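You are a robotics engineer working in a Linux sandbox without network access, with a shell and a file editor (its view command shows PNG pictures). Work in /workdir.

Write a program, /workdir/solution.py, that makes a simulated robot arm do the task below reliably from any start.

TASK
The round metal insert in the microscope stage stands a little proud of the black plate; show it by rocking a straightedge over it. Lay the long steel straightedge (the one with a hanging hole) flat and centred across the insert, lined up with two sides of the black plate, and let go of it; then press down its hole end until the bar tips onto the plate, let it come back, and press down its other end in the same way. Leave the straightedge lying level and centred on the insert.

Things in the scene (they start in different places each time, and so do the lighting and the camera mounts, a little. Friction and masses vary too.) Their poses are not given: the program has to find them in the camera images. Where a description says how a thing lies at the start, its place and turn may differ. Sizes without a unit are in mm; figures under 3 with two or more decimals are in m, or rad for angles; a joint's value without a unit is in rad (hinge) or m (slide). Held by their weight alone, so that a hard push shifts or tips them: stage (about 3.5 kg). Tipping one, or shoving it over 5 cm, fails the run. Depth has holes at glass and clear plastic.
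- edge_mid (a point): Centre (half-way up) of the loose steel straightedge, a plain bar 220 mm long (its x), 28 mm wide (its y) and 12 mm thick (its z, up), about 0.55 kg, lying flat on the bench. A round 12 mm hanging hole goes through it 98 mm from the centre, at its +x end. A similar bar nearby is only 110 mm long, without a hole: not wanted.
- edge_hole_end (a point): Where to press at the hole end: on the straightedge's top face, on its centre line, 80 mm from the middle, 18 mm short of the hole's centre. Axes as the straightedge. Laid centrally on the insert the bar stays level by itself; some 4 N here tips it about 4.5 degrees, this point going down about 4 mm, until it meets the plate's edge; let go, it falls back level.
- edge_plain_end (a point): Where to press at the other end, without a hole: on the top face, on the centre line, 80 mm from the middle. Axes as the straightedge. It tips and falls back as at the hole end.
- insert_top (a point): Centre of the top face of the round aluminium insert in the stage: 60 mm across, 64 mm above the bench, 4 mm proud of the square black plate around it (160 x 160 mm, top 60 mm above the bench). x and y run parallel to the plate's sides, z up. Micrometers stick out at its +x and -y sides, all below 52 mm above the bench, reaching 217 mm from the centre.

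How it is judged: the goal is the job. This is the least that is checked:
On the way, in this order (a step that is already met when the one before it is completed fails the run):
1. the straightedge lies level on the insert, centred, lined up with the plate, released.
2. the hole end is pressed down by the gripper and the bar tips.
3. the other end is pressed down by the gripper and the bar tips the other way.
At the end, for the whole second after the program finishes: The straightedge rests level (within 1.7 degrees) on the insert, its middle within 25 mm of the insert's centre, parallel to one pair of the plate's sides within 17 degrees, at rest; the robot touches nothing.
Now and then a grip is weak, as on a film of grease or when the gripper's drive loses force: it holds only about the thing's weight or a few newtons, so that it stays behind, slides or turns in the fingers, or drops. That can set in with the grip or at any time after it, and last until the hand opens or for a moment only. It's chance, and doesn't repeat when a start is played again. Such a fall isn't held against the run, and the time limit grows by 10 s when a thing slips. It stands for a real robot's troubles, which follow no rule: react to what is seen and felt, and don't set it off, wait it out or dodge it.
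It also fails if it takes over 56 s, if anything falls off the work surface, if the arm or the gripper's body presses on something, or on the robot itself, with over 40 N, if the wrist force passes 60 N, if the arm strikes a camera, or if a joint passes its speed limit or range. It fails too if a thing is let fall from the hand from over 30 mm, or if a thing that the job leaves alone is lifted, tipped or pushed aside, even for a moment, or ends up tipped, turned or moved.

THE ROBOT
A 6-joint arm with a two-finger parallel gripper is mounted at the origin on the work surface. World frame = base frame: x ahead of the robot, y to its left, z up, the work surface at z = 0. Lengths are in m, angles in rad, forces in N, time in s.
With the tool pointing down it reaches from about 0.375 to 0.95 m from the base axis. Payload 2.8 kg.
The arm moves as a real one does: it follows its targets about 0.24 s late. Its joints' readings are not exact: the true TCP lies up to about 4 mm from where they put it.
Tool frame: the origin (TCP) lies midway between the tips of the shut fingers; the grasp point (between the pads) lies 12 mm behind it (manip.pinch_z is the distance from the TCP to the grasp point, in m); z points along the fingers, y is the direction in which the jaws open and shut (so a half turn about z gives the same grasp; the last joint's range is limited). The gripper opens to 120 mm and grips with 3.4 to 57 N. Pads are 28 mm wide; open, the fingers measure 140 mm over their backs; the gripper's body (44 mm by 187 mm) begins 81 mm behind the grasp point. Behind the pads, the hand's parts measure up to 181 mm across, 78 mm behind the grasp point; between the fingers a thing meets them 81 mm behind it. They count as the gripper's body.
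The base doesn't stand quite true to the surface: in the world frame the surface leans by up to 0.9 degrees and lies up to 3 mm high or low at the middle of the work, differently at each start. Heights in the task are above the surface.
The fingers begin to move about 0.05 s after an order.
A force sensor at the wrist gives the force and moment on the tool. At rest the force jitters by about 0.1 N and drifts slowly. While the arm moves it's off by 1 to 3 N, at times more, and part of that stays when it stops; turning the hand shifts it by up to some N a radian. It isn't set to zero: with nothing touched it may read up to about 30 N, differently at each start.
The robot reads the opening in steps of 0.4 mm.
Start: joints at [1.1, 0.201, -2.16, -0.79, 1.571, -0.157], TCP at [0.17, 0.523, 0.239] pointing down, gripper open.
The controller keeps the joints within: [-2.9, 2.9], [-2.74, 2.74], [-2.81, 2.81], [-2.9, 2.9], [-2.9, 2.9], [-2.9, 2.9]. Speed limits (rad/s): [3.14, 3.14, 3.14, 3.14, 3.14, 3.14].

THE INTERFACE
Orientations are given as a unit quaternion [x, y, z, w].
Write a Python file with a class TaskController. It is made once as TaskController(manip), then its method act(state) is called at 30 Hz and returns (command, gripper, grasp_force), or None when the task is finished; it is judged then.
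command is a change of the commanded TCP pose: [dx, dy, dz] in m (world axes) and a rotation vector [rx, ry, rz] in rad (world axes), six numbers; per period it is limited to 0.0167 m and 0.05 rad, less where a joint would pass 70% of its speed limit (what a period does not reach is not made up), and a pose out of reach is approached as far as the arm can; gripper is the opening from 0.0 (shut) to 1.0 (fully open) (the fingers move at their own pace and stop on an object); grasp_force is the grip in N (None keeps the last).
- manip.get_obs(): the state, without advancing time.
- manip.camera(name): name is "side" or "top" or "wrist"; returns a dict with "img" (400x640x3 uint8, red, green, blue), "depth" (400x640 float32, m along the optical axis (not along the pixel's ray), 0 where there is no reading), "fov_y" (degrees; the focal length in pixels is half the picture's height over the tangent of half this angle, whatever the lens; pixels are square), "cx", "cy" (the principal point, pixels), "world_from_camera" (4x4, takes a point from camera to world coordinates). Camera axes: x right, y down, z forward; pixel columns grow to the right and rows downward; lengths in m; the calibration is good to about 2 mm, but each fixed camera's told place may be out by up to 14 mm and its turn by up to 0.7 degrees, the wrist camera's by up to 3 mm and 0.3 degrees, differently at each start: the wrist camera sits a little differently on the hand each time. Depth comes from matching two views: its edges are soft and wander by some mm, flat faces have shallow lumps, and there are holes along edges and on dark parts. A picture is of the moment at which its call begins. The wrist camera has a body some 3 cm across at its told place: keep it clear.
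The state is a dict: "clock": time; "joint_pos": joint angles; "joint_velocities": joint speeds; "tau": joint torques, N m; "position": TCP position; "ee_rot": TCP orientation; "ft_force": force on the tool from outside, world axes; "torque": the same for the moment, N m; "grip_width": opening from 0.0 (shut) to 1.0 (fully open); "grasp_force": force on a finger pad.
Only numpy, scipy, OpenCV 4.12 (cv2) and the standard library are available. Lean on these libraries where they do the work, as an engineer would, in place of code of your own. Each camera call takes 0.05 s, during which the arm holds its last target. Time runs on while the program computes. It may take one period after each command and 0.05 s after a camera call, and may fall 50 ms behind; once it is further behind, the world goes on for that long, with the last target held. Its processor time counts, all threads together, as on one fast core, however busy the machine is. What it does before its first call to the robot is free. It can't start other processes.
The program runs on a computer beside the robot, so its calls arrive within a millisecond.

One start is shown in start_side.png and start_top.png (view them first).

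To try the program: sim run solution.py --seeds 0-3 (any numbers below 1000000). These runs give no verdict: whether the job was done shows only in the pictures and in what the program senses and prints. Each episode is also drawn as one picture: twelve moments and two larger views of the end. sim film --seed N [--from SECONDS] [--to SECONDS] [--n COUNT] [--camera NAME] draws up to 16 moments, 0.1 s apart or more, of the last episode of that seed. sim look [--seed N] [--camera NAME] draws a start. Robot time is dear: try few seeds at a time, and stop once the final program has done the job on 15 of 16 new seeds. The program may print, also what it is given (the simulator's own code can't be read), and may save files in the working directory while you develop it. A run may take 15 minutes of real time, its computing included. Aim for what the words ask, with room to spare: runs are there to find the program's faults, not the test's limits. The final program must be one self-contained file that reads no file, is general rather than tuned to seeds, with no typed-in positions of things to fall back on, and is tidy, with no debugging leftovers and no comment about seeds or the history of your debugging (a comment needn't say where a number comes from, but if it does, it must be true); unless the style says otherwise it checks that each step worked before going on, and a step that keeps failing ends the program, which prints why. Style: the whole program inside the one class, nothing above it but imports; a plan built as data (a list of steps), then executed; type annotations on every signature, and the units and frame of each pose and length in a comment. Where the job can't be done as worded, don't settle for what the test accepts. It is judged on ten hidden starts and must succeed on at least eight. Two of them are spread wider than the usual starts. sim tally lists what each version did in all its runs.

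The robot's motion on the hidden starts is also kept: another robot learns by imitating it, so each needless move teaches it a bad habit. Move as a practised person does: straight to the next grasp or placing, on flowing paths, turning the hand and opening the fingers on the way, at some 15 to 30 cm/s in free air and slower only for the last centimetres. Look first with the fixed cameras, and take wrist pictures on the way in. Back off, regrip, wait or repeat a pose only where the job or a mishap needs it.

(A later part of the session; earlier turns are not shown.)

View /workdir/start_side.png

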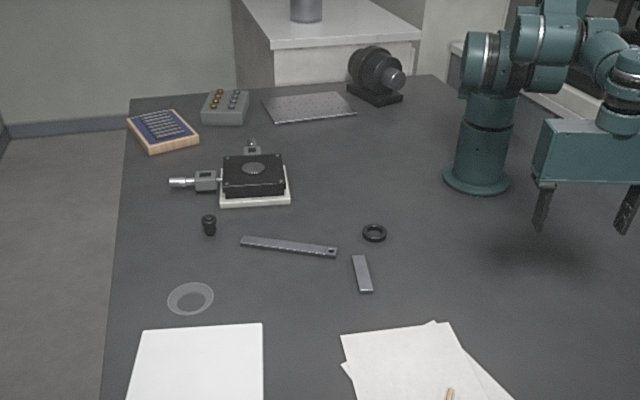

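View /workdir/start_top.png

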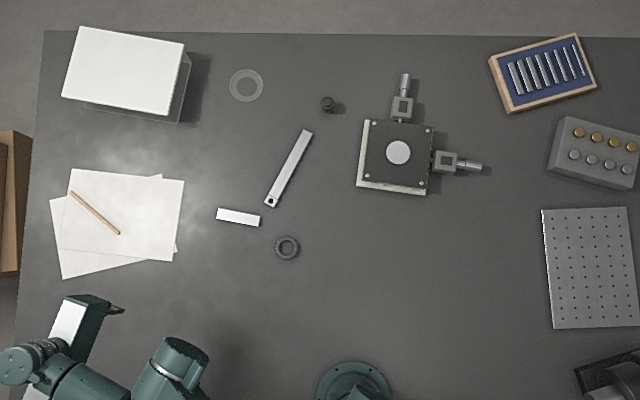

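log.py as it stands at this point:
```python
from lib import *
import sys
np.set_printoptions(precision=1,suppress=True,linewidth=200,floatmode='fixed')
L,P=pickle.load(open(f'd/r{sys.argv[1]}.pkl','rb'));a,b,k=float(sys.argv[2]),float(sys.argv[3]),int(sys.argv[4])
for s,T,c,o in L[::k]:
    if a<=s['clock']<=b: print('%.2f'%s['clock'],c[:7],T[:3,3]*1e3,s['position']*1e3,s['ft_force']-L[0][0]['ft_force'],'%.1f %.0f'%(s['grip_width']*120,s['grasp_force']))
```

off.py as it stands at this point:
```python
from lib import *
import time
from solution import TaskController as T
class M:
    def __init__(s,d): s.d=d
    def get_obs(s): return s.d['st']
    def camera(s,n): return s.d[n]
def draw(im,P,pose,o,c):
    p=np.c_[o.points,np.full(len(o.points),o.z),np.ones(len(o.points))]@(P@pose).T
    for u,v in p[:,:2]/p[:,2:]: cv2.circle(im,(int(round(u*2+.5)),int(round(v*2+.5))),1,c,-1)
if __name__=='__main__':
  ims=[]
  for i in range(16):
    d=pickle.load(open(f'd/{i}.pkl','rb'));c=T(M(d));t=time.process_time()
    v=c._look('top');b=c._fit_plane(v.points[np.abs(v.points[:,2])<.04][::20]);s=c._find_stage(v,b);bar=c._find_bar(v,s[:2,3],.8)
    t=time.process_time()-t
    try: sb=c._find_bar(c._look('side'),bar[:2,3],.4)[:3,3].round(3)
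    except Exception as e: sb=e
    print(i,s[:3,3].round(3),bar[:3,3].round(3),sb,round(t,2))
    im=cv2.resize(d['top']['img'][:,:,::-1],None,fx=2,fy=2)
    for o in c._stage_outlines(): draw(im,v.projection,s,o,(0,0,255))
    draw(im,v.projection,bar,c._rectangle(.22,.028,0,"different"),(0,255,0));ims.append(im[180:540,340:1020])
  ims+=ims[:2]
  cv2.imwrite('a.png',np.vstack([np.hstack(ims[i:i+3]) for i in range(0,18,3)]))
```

```bash
cd /workdir; python3 log.py 0 2.4 18 2; python3 - <<'E'
from off import *
L,P=pickle.load(open('d/r0.pkl','rb'));ims=[]
for p in P[1:]:
    c=T(M({'st':p['st'],'wrist':p['cam']}));v=c._look('wrist')
    print((np.linalg.inv(v.tcp)@p['cam']['world_from_camera'])[:3,3]*1e3)
    b=p['fits'][0][1]
    g=c._rectified(v,v.grey,b,(130,25));h=c._rectified(v,v.height,b,(130,25))
    im=np.hstack([cv2.cvtColor(g.astype('uint8'),8),col(h-b[2,3],h>-1,-.02,.005)]);im=cv2.resize(im,None,fx=4,fy=4,interpolation=0)
    for y in(11,39): im[y*4+2,::6]=(0,0,255)
    ims.append(im)
cv2.imwrite('a.png',np.vstack(ims))
E
```

View /workdir/a.png

View /workdir/pics/film_19_0.png

```text
2.43 pick [580.5 214.6 196.1] [526.9 256.1 204.6] [ 4.0 -2.4 -1.1] 120.0 0
2.50 pick [593.3 205.1 194.7] [540.4 245.8 203.0] [ 2.4 -3.2 -0.8] 120.0 0
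2.57 pick [604.3 196.8 193.6] [554.0 235.5 201.4] [ 3.3 -3.7  0.8] 120.0 0
2.63 pick [612.6 190.5 192.3] [567.5 225.3 200.0] [ 3.5 -4.0 -0.1] 120.0 0
2.70 pick [618.0 186.5 189.1] [580.3 215.6 198.6] [ 3.3 -2.8 -1.2] 120.0 0
2.77 pick [620.7 184.5 181.9] [591.8 206.7 197.2] [ 5.1 -2.3 -1.4] 120.0 0
2.83 pick [621.6 183.8 170.0] [601.6 199.3 195.5] [ 4.0 -3.4  0.4] 120.0 0
2.90 pick [621.7 183.7 154.9] [609.1 193.7 192.1] [ 4.6 -5.1  1.5] 120.0 0
2.97 pick [621.7 183.7 138.6] [612.8 189.6 184.7] [ 4.1 -4.1  1.5] 120.0 0
3.08 pick [621.4 183.7 122.3] [616.9 186.0 166.2] [ 4.4 -2.8  0.6] 118.9 0
3.15 pick [620.1 183.9 106.1] [618.9 185.1 156.7] [ 3.2 -4.4 -0.6] 106.5 0
3.22 pick [617.4 184.2  90.0] [622.4 185.1 147.9] [ 3.1 -5.5  1.8] 89.0 0
3.28 pick [613.5 184.7  74.2] [624.1 185.1 135.8] [ 4.6 -4.6  0.6] 70.4 0
3.35 pick [609.1 185.3  58.8] [623.5 185.0 121.2] [ 3.0 -5.9  0.6] 59.5 0
3.42 pick [605.2 185.8  45.5] [621.6 184.7 105.5] [ 1.7 -4.7  1.0] 56.9 0
3.48 pick [602.6 186.1  36.2] [619.2 184.3  89.9] [ 3.5 -2.9 -0.5] 56.2 0
3.55 pick [601.3 186.3  30.5] [616.0 183.8  74.6] [ 3.9 -5.3 -1.5] 56.2 0
3.62 pick [600.9 186.3  26.8] [612.5 183.2  60.5] [ 2.7 -4.8 -2.0] 56.2 0
3.68 pick [600.9 186.3  23.7] [609.5 182.8  49.1] [ 3.1 -4.5 -0.3] 56.2 0
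3.75 pick [600.9 186.3  20.5] [607.6 182.5  40.5] [ 3.0 -4.2 -0.8] 56.2 0
3.82 pick [600.9 186.3  17.4] [606.5 182.6  34.4] [ 4.4 -4.7 -0.3] 56.2 0
3.88 pick [600.9 186.3  14.2] [605.0 183.6  29.5] [ 3.8 -4.3 -0.2] 56.2 0
3.95 pick [600.9 186.3  11.3] [603.8 184.5  25.2] [ 3.1 -3.8 -0.4] 56.2 0
4.02 pick [600.9 186.3   9.4] [603.0 185.2  21.4] [ 2.9 -3.3  0.5] 56.2 0
4.08 pick [600.9 186.3   8.8] [602.1 185.6  17.7] [ 3.6 -4.8  0.2] 56.2 0
4.15 pick [600.9 186.3   8.7] [601.1 185.9  14.2] [ 3.6 -4.7 -0.3] 56.2 0
4.22 pick [600.9 186.3   8.7] [600.3 186.0  11.5] [ 3.5 -4.5  0.2] 56.2 0
4.28 pick [600.9 186.3   8.7] [599.9 186.2   9.8] [ 3.5 -4.2 -0.2] 56.2 0
4.35 pick [600.9 186.3   8.7] [599.7 186.2   9.0] [ 3.4 -4.4 -0.5] 56.2 0
4.42 pick [600.9 186.3   8.7] [599.7 186.3   8.5] [ 3.1 -4.1 -0.3] 50.0 0
4.48 pick [600.9 186.3   8.7] [599.6 186.3   8.2] [ 3.3 -4.1 -0.3] 33.9 0
4.55 lay [600.9 186.3   9.2] [599.7 186.5   8.3] [ 3.3 -4.6  0.9] 27.7 40
4.62 lay [600.9 186.3  11.9] [599.7 186.4   8.2] [ 1.5 -5.0  3.0] 27.7 40
4.68 lay [600.9 186.3  19.1] [599.7 186.4   8.2] [ 1.1 -5.2  3.5] 27.7 40
4.75 lay [600.9 186.3  31.2] [599.7 186.4   8.2] [ 1.6 -5.3  3.1] 27.7 40
4.82 lay [600.9 186.3  46.9] [599.5 186.4   8.3] [ 5.0 -3.7 -5.0] 27.7 40
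4.88 lay [600.9 186.3  63.3] [597.4 186.1  10.7] [ 1.8 -5.2 -8.4] 27.7 40
4.95 lay [600.9 186.1  77.4] [599.5 186.5  21.3] [ 3.5 -4.0 -6.2] 27.7 40
5.02 lay [600.7 184.5  87.2] [601.9 186.7  35.0] [ 5.1 -5.1 -5.5] 27.7 40
5.08 lay [600.2 180.1  91.9] [602.2 187.0  48.5] [ 3.2 -4.2 -6.8] 27.7 40
5.15 lay [599.2 171.6  93.2] [602.6 186.9  61.8] [ 1.0 -5.2 -6.3] 27.7 40
5.22 lay [597.8 159.2  93.3] [602.8 187.0  73.4] [ 4.9 -5.1 -3.8] 27.7 40
5.28 lay [596.0 143.8  93.3] [601.8 186.0  81.5] [ 4.0 -2.3 -4.3] 27.7 40
5.35 lay [594.1 127.2  93.3] [600.2 179.2  85.9] [ 3.5 -2.7 -3.6] 27.7 40
5.42 lay [592.1 110.3  93.2] [598.3 168.5  88.2] [ 2.7 -2.3 -6.2] 27.7 40
5.48 lay [590.2  93.4  93.2] [596.2 155.1  89.2] [ 2.9 -4.6 -4.6] 27.7 40
5.55 lay [588.3  76.5  93.2] [593.4 139.9  89.0] [ 3.2 -3.4 -3.7] 27.7 40
5.62 lay [586.3  59.6  93.2] [591.1 124.4  88.9] [ 2.3 -3.1 -5.3] 27.7 40
5.68 lay [584.4  42.7  93.2] [589.7 108.3  89.5] [ 4.3 -3.1 -3.7] 27.7 40
5.75 lay [582.4  25.8  93.2] [588.1  92.0  89.8] [ 3.7 -5.1 -4.2] 27.7 40
5.82 lay [580.5   8.9  93.2] [586.2  75.4  89.9] [ 3.4 -5.3 -4.7] 27.7 40
5.88 lay [578.5  -8.0  93.2] [584.3  58.7  89.9] [ 3.4 -5.7 -3.6] 27.7 40
5.95 lay [576.6 -24.9  93.2] [582.5  42.0  90.0] [ 5.1 -4.3 -4.1] 27.7 40
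6.02 lay [574.6 -41.8  93.1] [580.6  25.2  90.1] [ 3.2 -3.9 -4.5] 27.7 40
6.08 lay [572.7 -58.7  93.1] [578.7   8.4  90.1] [ 3.3 -3.1 -5.6] 27.7 40
6.15 lay [570.7 -75.6  93.1] [576.8  -8.4  90.2] [ 2.6 -3.8 -4.2] 27.7 40
6.22 lay [568.8 -92.5  93.1] [574.9 -25.2  90.2] [ 2.9 -6.7 -4.4] 27.7 40
6.28 lay [ 566.9 -109.4   93.1] [572.9 -42.0  90.2] [ 1.5 -4.7 -4.7] 27.7 40
6.35 lay [ 564.9 -126.4   93.1] [571.0 -58.8  90.2] [ 2.5 -4.9 -4.2] 27.7 40
6.42 lay [ 563.0 -143.3   93.1] [569.1 -75.6  90.2] [ 1.7 -3.9 -6.2] 27.7 40
6.48 lay [ 561.0 -160.2   93.1] [566.6 -92.3  90.2] [ 2.1 -5.3 -5.3] 27.7 40
6.55 lay [ 559.1 -177.0   93.0] [ 563.7 -108.7   90.2] [ 1.5 -5.9 -5.8] 27.7 40
6.62 lay [ 557.2 -193.2   93.0] [ 560.9 -125.1   90.4] [ 2.1 -3.8 -6.1] 27.7 40
6.68 lay [ 555.6 -207.3   93.0] [ 560.0 -142.2   92.2] [ 5.3 -4.8 -4.2] 27.7 40
6.75 lay [ 554.4 -217.8   93.0] [ 559.2 -159.3   94.0] [ 3.4 -5.3 -4.5] 27.7 40
6.82 lay [ 553.7 -224.2   93.0] [ 557.5 -175.5   94.5] [ 3.8 -5.7 -5.3] 27.7 40
6.88 lay [ 553.3 -227.0   93.0] [ 555.5 -190.0   94.3] [ 4.1 -5.3 -3.4] 27.7 40
6.95 lay [ 553.2 -227.7   92.8] [ 553.9 -202.1   94.2] [ 2.4 -5.5 -4.5] 27.7 40
7.02 lay [ 553.2 -227.8   91.6] [ 553.4 -211.6   94.1] [ 3.0 -5.8 -4.8] 27.7 40
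7.08 lay [ 553.2 -227.8   89.2] [ 553.1 -218.0   93.7] [ 3.3 -5.2 -4.7] 27.7 40
7.20 lay [ 553.3 -227.8   86.1] [ 552.9 -223.5   92.1] [ 3.2 -4.7 -4.7] 27.7 40
7.27 lay [ 553.7 -228.0   82.5] [ 552.3 -224.6   90.3] [ 3.0 -4.2 -5.4] 27.7 40
7.33 lay [ 554.5 -228.4   78.9] [ 551.8 -225.1   88.1] [ 3.7 -5.1 -5.0] 27.7 40
7.40 lay [ 555.5 -228.9   75.8] [ 551.4 -225.4   85.3] [ 2.9 -4.3 -4.6] 27.7 40
7.47 lay [ 556.6 -229.5   73.3] [ 552.0 -226.3   82.8] [ 2.9 -4.1 -5.3] 27.7 40
7.53 lay [ 557.4 -229.9   71.5] [ 553.0 -227.3   80.3] [ 3.7 -4.1 -5.1] 27.7 40
7.60 lay [ 557.8 -230.1   70.7] [ 553.8 -228.2   77.4] [ 3.3 -4.5 -5.7] 27.7 40
7.67 lay [ 557.9 -230.1   70.4] [ 554.8 -228.6   74.8] [ 2.9 -4.3 -6.0] 27.7 40
7.73 lay [ 557.9 -230.1   70.2] [ 555.6 -229.1   72.8] [ 3.2 -4.0 -5.4] 27.7 40
7.80 lay [ 557.9 -230.1   70.0] [ 556.3 -229.5   71.5] [ 3.6 -4.2 -5.4] 27.7 40
7.87 lay [ 557.9 -230.1   69.8] [ 556.8 -229.7   70.8] [ 3.6 -4.6 -4.9] 27.7 40
7.93 lay [ 557.9 -230.1   69.6] [ 557.2 -229.8   70.4] [ 3.5 -4.2 -5.0] 27.7 40
8.00 lay [ 557.9 -230.1   69.4] [ 557.4 -229.9   70.0] [ 3.2 -4.7 -5.1] 27.7 40
8.07 lay [ 557.9 -230.1   69.2] [ 557.5 -229.9   69.7] [ 3.3 -4.4 -5.1] 27.7 40
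8.13 lay [ 557.9 -230.1   69.0] [ 557.5 -230.0   69.5] [ 3.4 -4.6 -5.2] 27.7 40
8.20 lay [ 557.9 -230.1   68.8] [ 557.6 -230.0   69.2] [ 3.3 -4.5 -5.0] 27.7 40
8.27 lay [ 557.9 -230.1   68.6] [ 557.6 -230.0   69.0] [ 2.9 -4.2 -3.7] 27.7 40
8.33 lay [ 557.9 -230.1   68.4] [ 557.8 -230.1   69.0] [ 3.0 -4.8 -3.2] 27.7 40
8.40 lay [ 557.9 -230.1   68.2] [ 558.0 -230.2   69.0] [ 2.6 -4.4 -2.3] 27.7 40
8.47 release [ 557.9 -230.1   68.1] [ 558.1 -230.3   69.0] [ 2.2 -4.2 -1.2] 27.7 40
8.53 release [ 557.9 -230.1   68.1] [ 558.3 -230.4   69.0] [ 2.8 -4.1 -0.5] 28.8 0
8.60 release [ 557.9 -230.1   68.1] [ 559.0 -230.9   69.5] [ 3.4 -5.0  0.3] 41.2 0
8.67 release [ 557.9 -230.1   68.9] [ 558.8 -230.7   69.1] [ 3.1 -5.0 -0.3] 49.2 0
8.73 release [ 557.9 -230.1   73.2] [ 558.7 -230.7   68.8] [ 3.4 -4.7  0.2] 51.4 0
8.80 release [ 557.9 -230.1   82.1] [ 558.7 -230.6   68.8] [ 3.3 -4.7  0.1] 51.8 0
8.87 release [ 557.9 -230.1   91.1] [ 558.7 -230.6   68.8] [ 3.1 -4.6 -0.0] 51.8 0
8.98 press h [ 557.5 -230.0   95.4] [ 557.6 -229.9   73.1] [ 2.5 -5.0 -0.3] 52.2 0
9.05 press h [ 555.0 -229.4   96.1] [ 559.2 -230.8   80.9] [ 2.6 -5.9  1.1] 52.2 0
9.12 press h [ 548.6 -227.6   96.1] [ 559.2 -230.7   86.4] [ 2.6 -5.2  0.4] 52.2 0
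9.18 press h [ 537.7 -224.7   96.1] [ 559.7 -231.1   91.4] [ 3.9 -5.1  0.4] 46.0 0
9.25 press h [ 523.7 -220.9   96.1] [ 558.1 -231.1   94.8] [ 4.3 -5.4  1.3] 29.9 0
9.32 press h [ 509.0 -216.9   96.1] [ 551.1 -228.6   94.5] [ 4.3 -5.1  0.1] 11.7 0
9.38 press h [ 496.3 -213.5   96.0] [ 540.9 -225.2   93.2] [ 3.2 -5.2 -0.0] 2.9 0
9.45 press h [ 487.6 -211.1   96.0] [ 530.6 -222.6   93.8] [ 3.8 -4.8  1.2] 0.7 0
9.52 press h [ 483.3 -210.0   96.0] [ 519.1 -219.6   94.2] [ 2.6 -4.4 -0.4] 0.4 0
9.58 press h [ 482.2 -209.7   95.4] [ 507.5 -216.4   94.1] [ 3.4 -4.6  0.1] 0.4 0
9.65 press h [ 482.1 -209.7   93.5] [ 498.1 -213.8   94.2] [ 3.7 -5.7  0.3] 0.4 0
9.72 press h [ 482.1 -209.7   90.8] [ 491.5 -212.0   94.3] [ 2.0 -4.9 -0.7] 0.4 0
9.78 press h [ 482.1 -209.7   87.8] [ 487.8 -211.1   94.4] [ 2.9 -4.7  0.2] 0.4 0
9.85 press h [ 482.1 -209.7   85.0] [ 485.6 -210.6   93.8] [ 3.1 -4.7  0.0] 0.4 0
9.92 press h [ 482.1 -209.7   83.1] [ 485.3 -210.8   94.5] [ 3.0 -4.4  0.5] 0.4 0
9.98 press h [ 482.1 -209.7   82.5] [ 485.3 -211.1   93.3] [ 2.7 -4.6  0.5] 0.4 0
10.05 press h [ 482.1 -209.7   82.0] [ 483.9 -210.4   89.7] [ 2.9 -3.7 -0.4] 0.4 0
10.12 press h [ 482.1 -209.7   81.4] [ 483.0 -209.9   86.8] [ 3.8 -4.6 -0.5] 0.4 0
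10.18 press h [ 482.1 -209.7   80.9] [ 482.7 -209.7   84.8] [ 3.4 -4.2 -0.1] 0.4 0
10.25 press h [ 482.1 -209.7   80.4] [ 482.5 -209.6   83.4] [ 2.8 -4.6  0.1] 0.4 0
10.32 press h [ 482.1 -209.7   79.8] [ 482.4 -209.6   82.4] [ 3.3 -5.2  0.1] 0.4 0
10.38 press h [ 482.1 -209.7   79.3] [ 482.3 -209.5   81.5] [ 3.2 -4.8  0.0] 0.4 0
10.45 press h [ 482.1 -209.7   78.8] [ 482.2 -209.5   80.8] [ 3.2 -4.4 -0.1] 0.4 0
10.52 press h [ 482.1 -209.7   78.2] [ 482.1 -209.4   80.1] [ 3.3 -4.7  0.1] 0.4 0
10.58 press h [ 482.1 -209.7   77.7] [ 482.1 -209.4   79.5] [ 3.2 -4.7  0.3] 0.4 0
10.65 press h [ 482.1 -209.7   77.2] [ 482.1 -209.4   78.9] [ 3.5 -4.9  0.4] 0.4 0
10.72 press h [ 482.1 -209.7   76.6] [ 482.0 -209.4   78.3] [ 3.4 -4.9  0.7] 0.4 0
10.78 press h [ 482.1 -209.7   76.1] [ 482.0 -209.4   77.7] [ 2.9 -5.0  0.3] 0.4 0
10.85 press h [ 482.1 -209.7   75.6] [ 482.0 -209.5   77.3] [ 1.6 -4.3  3.0] 0.4 1
10.92 press h [ 482.1 -209.7   75.4] [ 482.1 -209.8   77.1] [ 1.0 -4.2  4.6] 0.4 2
10.98 press h [ 482.1 -209.7   75.2] [ 482.0 -209.7   76.5] [ 0.6 -4.0  4.8] 0.4 2
11.05 press h [ 482.1 -209.7   75.1] [ 481.8 -209.7   75.9] [ 0.9 -3.9  4.6] 0.4 2
11.12 press h [ 482.1 -209.7   74.9] [ 481.7 -209.6   75.4] [-0.1 -4.3  4.6] 0.4 2
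11.18 press h [ 482.1 -209.7   74.7] [ 481.7 -209.6   75.1] [-0.2 -3.9  4.5] 0.4 2
11.25 press h [ 482.1 -209.7   74.6] [ 481.6 -209.6   74.8] [-0.2 -4.0  4.7] 0.4 2
11.32 press h [ 482.1 -209.7   74.4] [ 481.6 -209.5   74.5] [-0.5 -4.2  4.7] 0.4 3
11.38 press h [ 482.1 -209.7   74.2] [ 481.5 -209.5   74.3] [-0.6 -4.0  4.7] 0.4 3
11.45 press h [ 482.1 -209.7   74.1] [ 481.5 -209.5   74.2] [-1.2 -3.6  5.8] 0.4 3
11.52 press h [ 482.1 -209.7   73.9] [ 481.7 -209.6   74.2] [-0.8 -3.7  6.0] 0.4 3
11.58 press h [ 482.1 -209.7   73.7] [ 481.7 -209.6   74.1] [-1.8 -3.1  7.6] 0.4 4
11.65 press h [ 482.1 -209.7   73.6] [ 481.9 -209.7   74.1] [-1.2 -3.3  8.0] 0.4 4
11.72 press h [ 482.1 -209.7   73.4] [ 482.0 -209.8   74.1] [-2.1 -3.0  9.2] 0.4 5
11.78 press h [ 482.1 -209.7   73.4] [ 482.1 -209.8   74.1] [-1.8 -3.1  9.8] 0.4 5
11.85 press h [ 482.1 -209.7   73.5] [ 482.2 -209.9   74.0] [-2.1 -2.8 10.5] 0.4 5
11.92 press h [ 482.1 -209.7   74.4] [ 482.2 -209.9   74.0] [-2.7 -2.3 11.8] 0.4 6
11.98 press h [ 482.1 -209.7   75.3] [ 482.2 -209.9   74.0] [-3.0 -2.1 12.1] 0.4 6
12.05 press h [ 482.1 -209.7   76.3] [ 482.3 -210.0   74.0] [-2.0 -2.8 10.8] 0.4 6
12.12 press h [ 482.1 -209.7   77.3] [ 482.3 -210.0   74.0] [-1.7 -2.9 10.6] 0.4 6
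12.18 press h [ 482.1 -209.7   78.1] [ 482.3 -210.0   74.0] [-1.7 -2.8 10.7] 0.4 6
12.25 press h [ 482.1 -209.7   78.9] [ 482.3 -210.0   74.0] [-1.7 -2.8 10.6] 0.4 6
12.32 press h [ 482.1 -209.7   82.5] [ 482.3 -209.9   74.2] [ 0.3 -3.7  5.9] 0.4 3
12.38 press h [ 482.1 -209.7   88.8] [ 482.3 -209.8   74.5] [ 2.4 -4.5  3.5] 0.4 2
12.45 press p [ 482.2 -209.7   94.1] [ 482.5 -209.7   76.0] [ 4.6 -5.5  2.8] 0.4 1
12.52 press p [ 483.4 -210.0   95.9] [ 481.6 -209.3   78.6] [ 3.0 -4.4 -0.6] 0.4 0
12.58 press p [ 487.9 -211.4   96.0] [ 481.1 -208.8   82.4] [ 3.2 -3.6 -1.1] 0.4 0
12.65 press p [ 497.2 -214.3   96.0] [ 482.2 -209.6   88.0] [ 3.6 -4.8  1.3] 0.4 0
12.72 press p [ 510.7 -218.4   96.1] [ 481.3 -208.9   89.8] [ 2.6 -4.8  0.3] 0.4 0
12.78 press p [ 526.4 -223.2   96.1] [ 482.7 -209.7   90.2] [ 1.5 -3.4 -0.5] 0.4 0
12.85 press p [ 542.5 -228.1   96.1] [ 490.3 -214.1   93.3] [ 1.0 -4.8 -0.5] 0.4 0
12.92 press p [ 558.6 -233.0   96.1] [ 502.6 -218.7   97.5] [ 3.3 -5.3  0.6] 0.4 0
12.98 press p [ 574.7 -238.0   96.2] [ 514.5 -222.8   97.9] [ 2.7 -5.8  0.5] 0.4 0
13.05 press p [ 590.8 -242.9   96.2] [ 528.1 -227.0   97.9] [ 3.1 -5.4  0.4] 0.4 0
13.12 press p [ 606.5 -247.7   96.2] [ 542.8 -231.8   98.0] [ 1.9 -3.8  0.7] 0.4 0
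13.18 press p [ 620.0 -251.8   96.2] [ 558.1 -236.6   98.0] [ 3.1 -4.2  0.7] 0.4 0
13.25 press p [ 629.3 -254.6   96.3] [ 573.6 -241.4   97.9] [ 3.4 -4.3 -0.2] 0.4 0
13.32 press p [ 633.8 -256.0   96.2] [ 588.7 -246.1   97.9] [ 3.7 -5.5 -0.1] 0.4 0
13.38 press p [ 635.1 -256.4   95.6] [ 602.3 -250.3   98.0] [ 4.2 -5.0 -0.6] 0.4 0
13.45 press p [ 635.1 -256.4   93.8] [ 613.2 -253.6   97.9] [ 3.7 -3.8  1.5] 0.4 0
13.52 press p [ 635.1 -256.4   91.0] [ 620.8 -255.9   97.8] [ 3.1 -3.7  0.2] 0.4 0
13.58 press p [ 635.1 -256.4   88.0] [ 625.7 -257.2   97.1] [ 3.5 -5.2  0.2] 0.4 0
13.65 press p [ 635.1 -256.4   85.2] [ 629.1 -257.5   95.5] [ 3.0 -5.2 -0.2] 0.4 0
13.72 press p [ 635.1 -256.4   83.4] [ 631.0 -257.2   92.9] [ 3.1 -4.3 -0.1] 0.4 0
13.78 press p [ 635.1 -256.4   82.8] [ 631.7 -256.5   89.5] [ 3.4 -5.0  0.7] 0.4 0
13.85 press p [ 635.1 -256.4   82.2] [ 631.6 -255.7   85.9] [ 2.7 -4.7  0.4] 0.4 0
13.92 press p [ 635.1 -256.4   81.7] [ 631.8 -255.3   83.4] [ 2.5 -4.9 -0.4] 0.4 0
13.98 press p [ 635.1 -256.4   81.2] [ 632.8 -255.5   82.6] [ 2.6 -4.6  0.9] 0.4 0
14.05 press p [ 635.1 -256.4   80.6] [ 633.7 -255.8   82.2] [ 3.0 -4.3  0.2] 0.4 0
14.12 press p [ 635.1 -256.4   80.1] [ 634.1 -255.9   81.6] [ 3.2 -4.6  0.3] 0.4 0
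14.18 press p [ 635.1 -256.4   79.6] [ 634.3 -255.9   81.0] [ 3.0 -4.4  0.3] 0.4 0
14.25 press p [ 635.1 -256.4   79.0] [ 634.4 -256.1   80.5] [ 3.1 -4.8  0.1] 0.4 0
14.32 press p [ 635.1 -256.4   78.5] [ 634.6 -256.2   80.0] [ 2.9 -4.6  0.3] 0.4 0
14.38 press p [ 635.1 -256.4   78.0] [ 634.7 -256.2   79.5] [ 3.2 -5.0  0.1] 0.4 0
14.45 press p [ 635.1 -256.4   77.4] [ 634.7 -256.2   79.0] [ 3.1 -4.7  0.0] 0.4 0
14.52 press p [ 635.1 -256.4   76.9] [ 634.7 -256.3   78.4] [ 3.2 -4.6  0.3] 0.4 0
14.58 press p [ 635.1 -256.4   76.4] [ 634.8 -256.3   77.9] [ 3.3 -4.8 -0.2] 0.4 0
14.65 press p [ 635.1 -256.4   75.8] [ 634.8 -256.3   77.4] [ 3.1 -5.0  0.1] 0.4 0
14.72 press p [ 635.1 -256.4   75.3] [ 634.8 -256.3   77.1] [ 1.9 -4.3  1.7] 0.4 1
14.78 press p [ 635.1 -256.4   74.8] [ 634.9 -256.4   76.6] [ 1.8 -3.9  2.7] 0.4 1
14.85 press p [ 635.1 -256.4   74.6] [ 635.0 -256.4   76.3] [ 1.6 -4.0  2.7] 0.4 1
14.92 press p [ 635.1 -256.4   74.4] [ 635.2 -256.5   75.8] [ 2.1 -4.4  2.8] 0.4 1
14.98 press p [ 635.1 -256.4   74.3] [ 635.3 -256.5   75.4] [ 2.2 -4.1  2.9] 0.4 2
15.05 press p [ 635.1 -256.4   74.1] [ 635.3 -256.5   75.1] [ 2.6 -4.5  3.5] 0.4 2
15.12 press p [ 635.1 -256.4   73.9] [ 635.4 -256.6   74.8] [ 2.8 -4.4  3.5] 0.4 2
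15.18 press p [ 635.1 -256.4   73.8] [ 635.4 -256.6   74.6] [ 3.0 -4.4  3.6] 0.4 2
15.25 press p [ 635.1 -256.4   73.6] [ 635.5 -256.6   74.4] [ 3.4 -4.6  3.7] 0.4 2
15.32 press p [ 635.1 -256.4   73.4] [ 635.5 -256.6   74.3] [ 3.5 -4.9  3.7] 0.4 2
15.38 press p [ 635.1 -256.4   73.3] [ 635.5 -256.6   74.1] [ 3.8 -5.1  3.7] 0.4 2
15.45 press p [ 635.1 -256.4   73.1] [ 635.6 -256.6   74.0] [ 3.3 -4.5  5.0] 0.4 2
15.52 press p [ 635.1 -256.4   72.9] [ 635.6 -256.6   74.0] [ 2.2 -4.3  6.4] 0.4 3
15.58 press p [ 635.1 -256.4   72.8] [ 635.6 -256.6   73.9] [ 1.6 -3.9  7.6] 0.4 4
15.65 press p [ 635.1 -256.4   72.6] [ 635.6 -256.6   73.9] [ 0.9 -3.5  8.7] 0.4 4
15.72 press p [ 635.1 -256.4   72.4] [ 635.7 -256.7   73.9] [ 1.1 -3.4  9.1] 0.4 4
15.78 press p [ 635.1 -256.4   72.3] [ 635.8 -256.8   73.9] [ 1.0 -3.2  9.4] 0.4 5
15.85 press p [ 635.1 -256.4   72.3] [ 635.9 -256.8   73.9] [ 0.7 -3.2 10.0] 0.4 5
15.92 press p [ 635.1 -256.4   72.4] [ 636.0 -256.9   73.8] [ 0.6 -3.2 10.3] 0.4 5
15.98 press p [ 635.1 -256.4   73.2] [ 636.1 -256.9   73.8] [ 0.6 -3.0 10.8] 0.4 5
16.05 press p [ 635.1 -256.4   74.2] [ 636.1 -256.9   73.8] [ 0.4 -3.1 10.9] 0.4 5
16.12 press p [ 635.1 -256.4   75.1] [ 636.1 -256.9   73.8] [ 0.5 -3.0 10.9] 0.4 5
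16.18 press p [ 635.1 -256.4   76.1] [ 636.1 -256.9   73.8] [ 0.4 -3.1 10.9] 0.4 5
16.25 press p [ 635.1 -256.4   77.0] [ 636.1 -256.9   73.8] [ 0.5 -3.0 10.8] 0.4 5
16.32 press p [ 635.1 -256.4   77.6] [ 636.1 -256.9   73.8] [ 0.4 -3.0 10.9] 0.4 5
16.38 press p [ 635.1 -256.4   79.5] [ 636.1 -256.9   73.8] [ 0.4 -3.0 10.9] 0.4 5
16.45 press p [ 635.1 -256.4   85.1] [ 636.1 -256.9   73.8] [ 0.4 -3.0 10.8] 0.4 5
16.52 press p [ 635.1 -256.4   91.8] [ 636.0 -256.9   74.0] [ 3.9 -4.5  5.3] 0.4 3
16.58 withdra [ 635.1 -256.4   96.0] [ 635.6 -256.7   75.1] [ 5.6 -5.7  2.4] 0.4 2
16.65 withdra [ 635.1 -256.4   99.3] [ 634.5 -256.0   78.2] [ 2.8 -5.5  0.0] 6.6 0
16.72 withdra [ 635.1 -256.4  106.0] [ 633.9 -256.0   82.5] [ 2.6 -3.7 -1.1] 22.6 0
16.78 withdra [ 635.1 -256.4  117.5] [ 635.0 -256.3   88.9] [ 3.4 -4.4  0.5] 40.9 0
16.85 withdra [ 635.1 -256.4  132.2] [ 634.6 -256.2   94.0] [ 3.6 -5.1  0.2] 59.5 0
16.92 withdra [ 635.1 -256.4  146.9] [ 633.9 -256.0  100.2] [ 3.4 -5.0 -1.6] 78.4 0
16.98 withdra [ 635.1 -256.4  158.4] [ 633.6 -255.5  109.3] [ 3.7 -4.7 -0.3] 97.8 0
17.05 withdra [ 635.1 -256.4  165.1] [ 633.4 -255.6  120.5] [ 3.8 -5.6  0.2] 113.4 0
17.12 withdra [ 635.1 -256.4  167.7] [ 634.1 -255.8  133.4] [ 3.4 -3.8  1.8] 118.5 0
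17.18 withdra [ 635.1 -256.4  168.1] [ 634.8 -256.3  145.3] [ 2.5 -4.1  0.6] 119.6 0
17.25 withdra [ 635.1 -256.4  168.1] [ 635.0 -256.4  154.3] [ 3.1 -5.1  1.1] 120.0 0
17.32 withdra [ 635.1 -256.4  168.1] [ 634.9 -256.3  159.9] [ 2.9 -4.7  0.6] 120.0 0
17.38 withdra [ 635.1 -256.4  168.1] [ 634.6 -256.2  162.8] [ 3.3 -5.3 -0.2] 120.0 0
17.45 withdra [ 635.1 -256.4  168.1] [ 634.4 -256.0  164.3] [ 3.0 -5.1 -0.4] 120.0 0
17.52 withdra [ 635.1 -256.4  168.1] [ 634.3 -256.0  165.2] [ 3.2 -4.9 -0.7] 120.0 0
[  73.86445781   -5.29621798 -163.34060613]
[  73.86114635   -5.30087129 -163.33167498]
[  73.86268472   -5.29260416 -163.33924766]
[  73.86264308   -5.29906954 -163.33924239]
```

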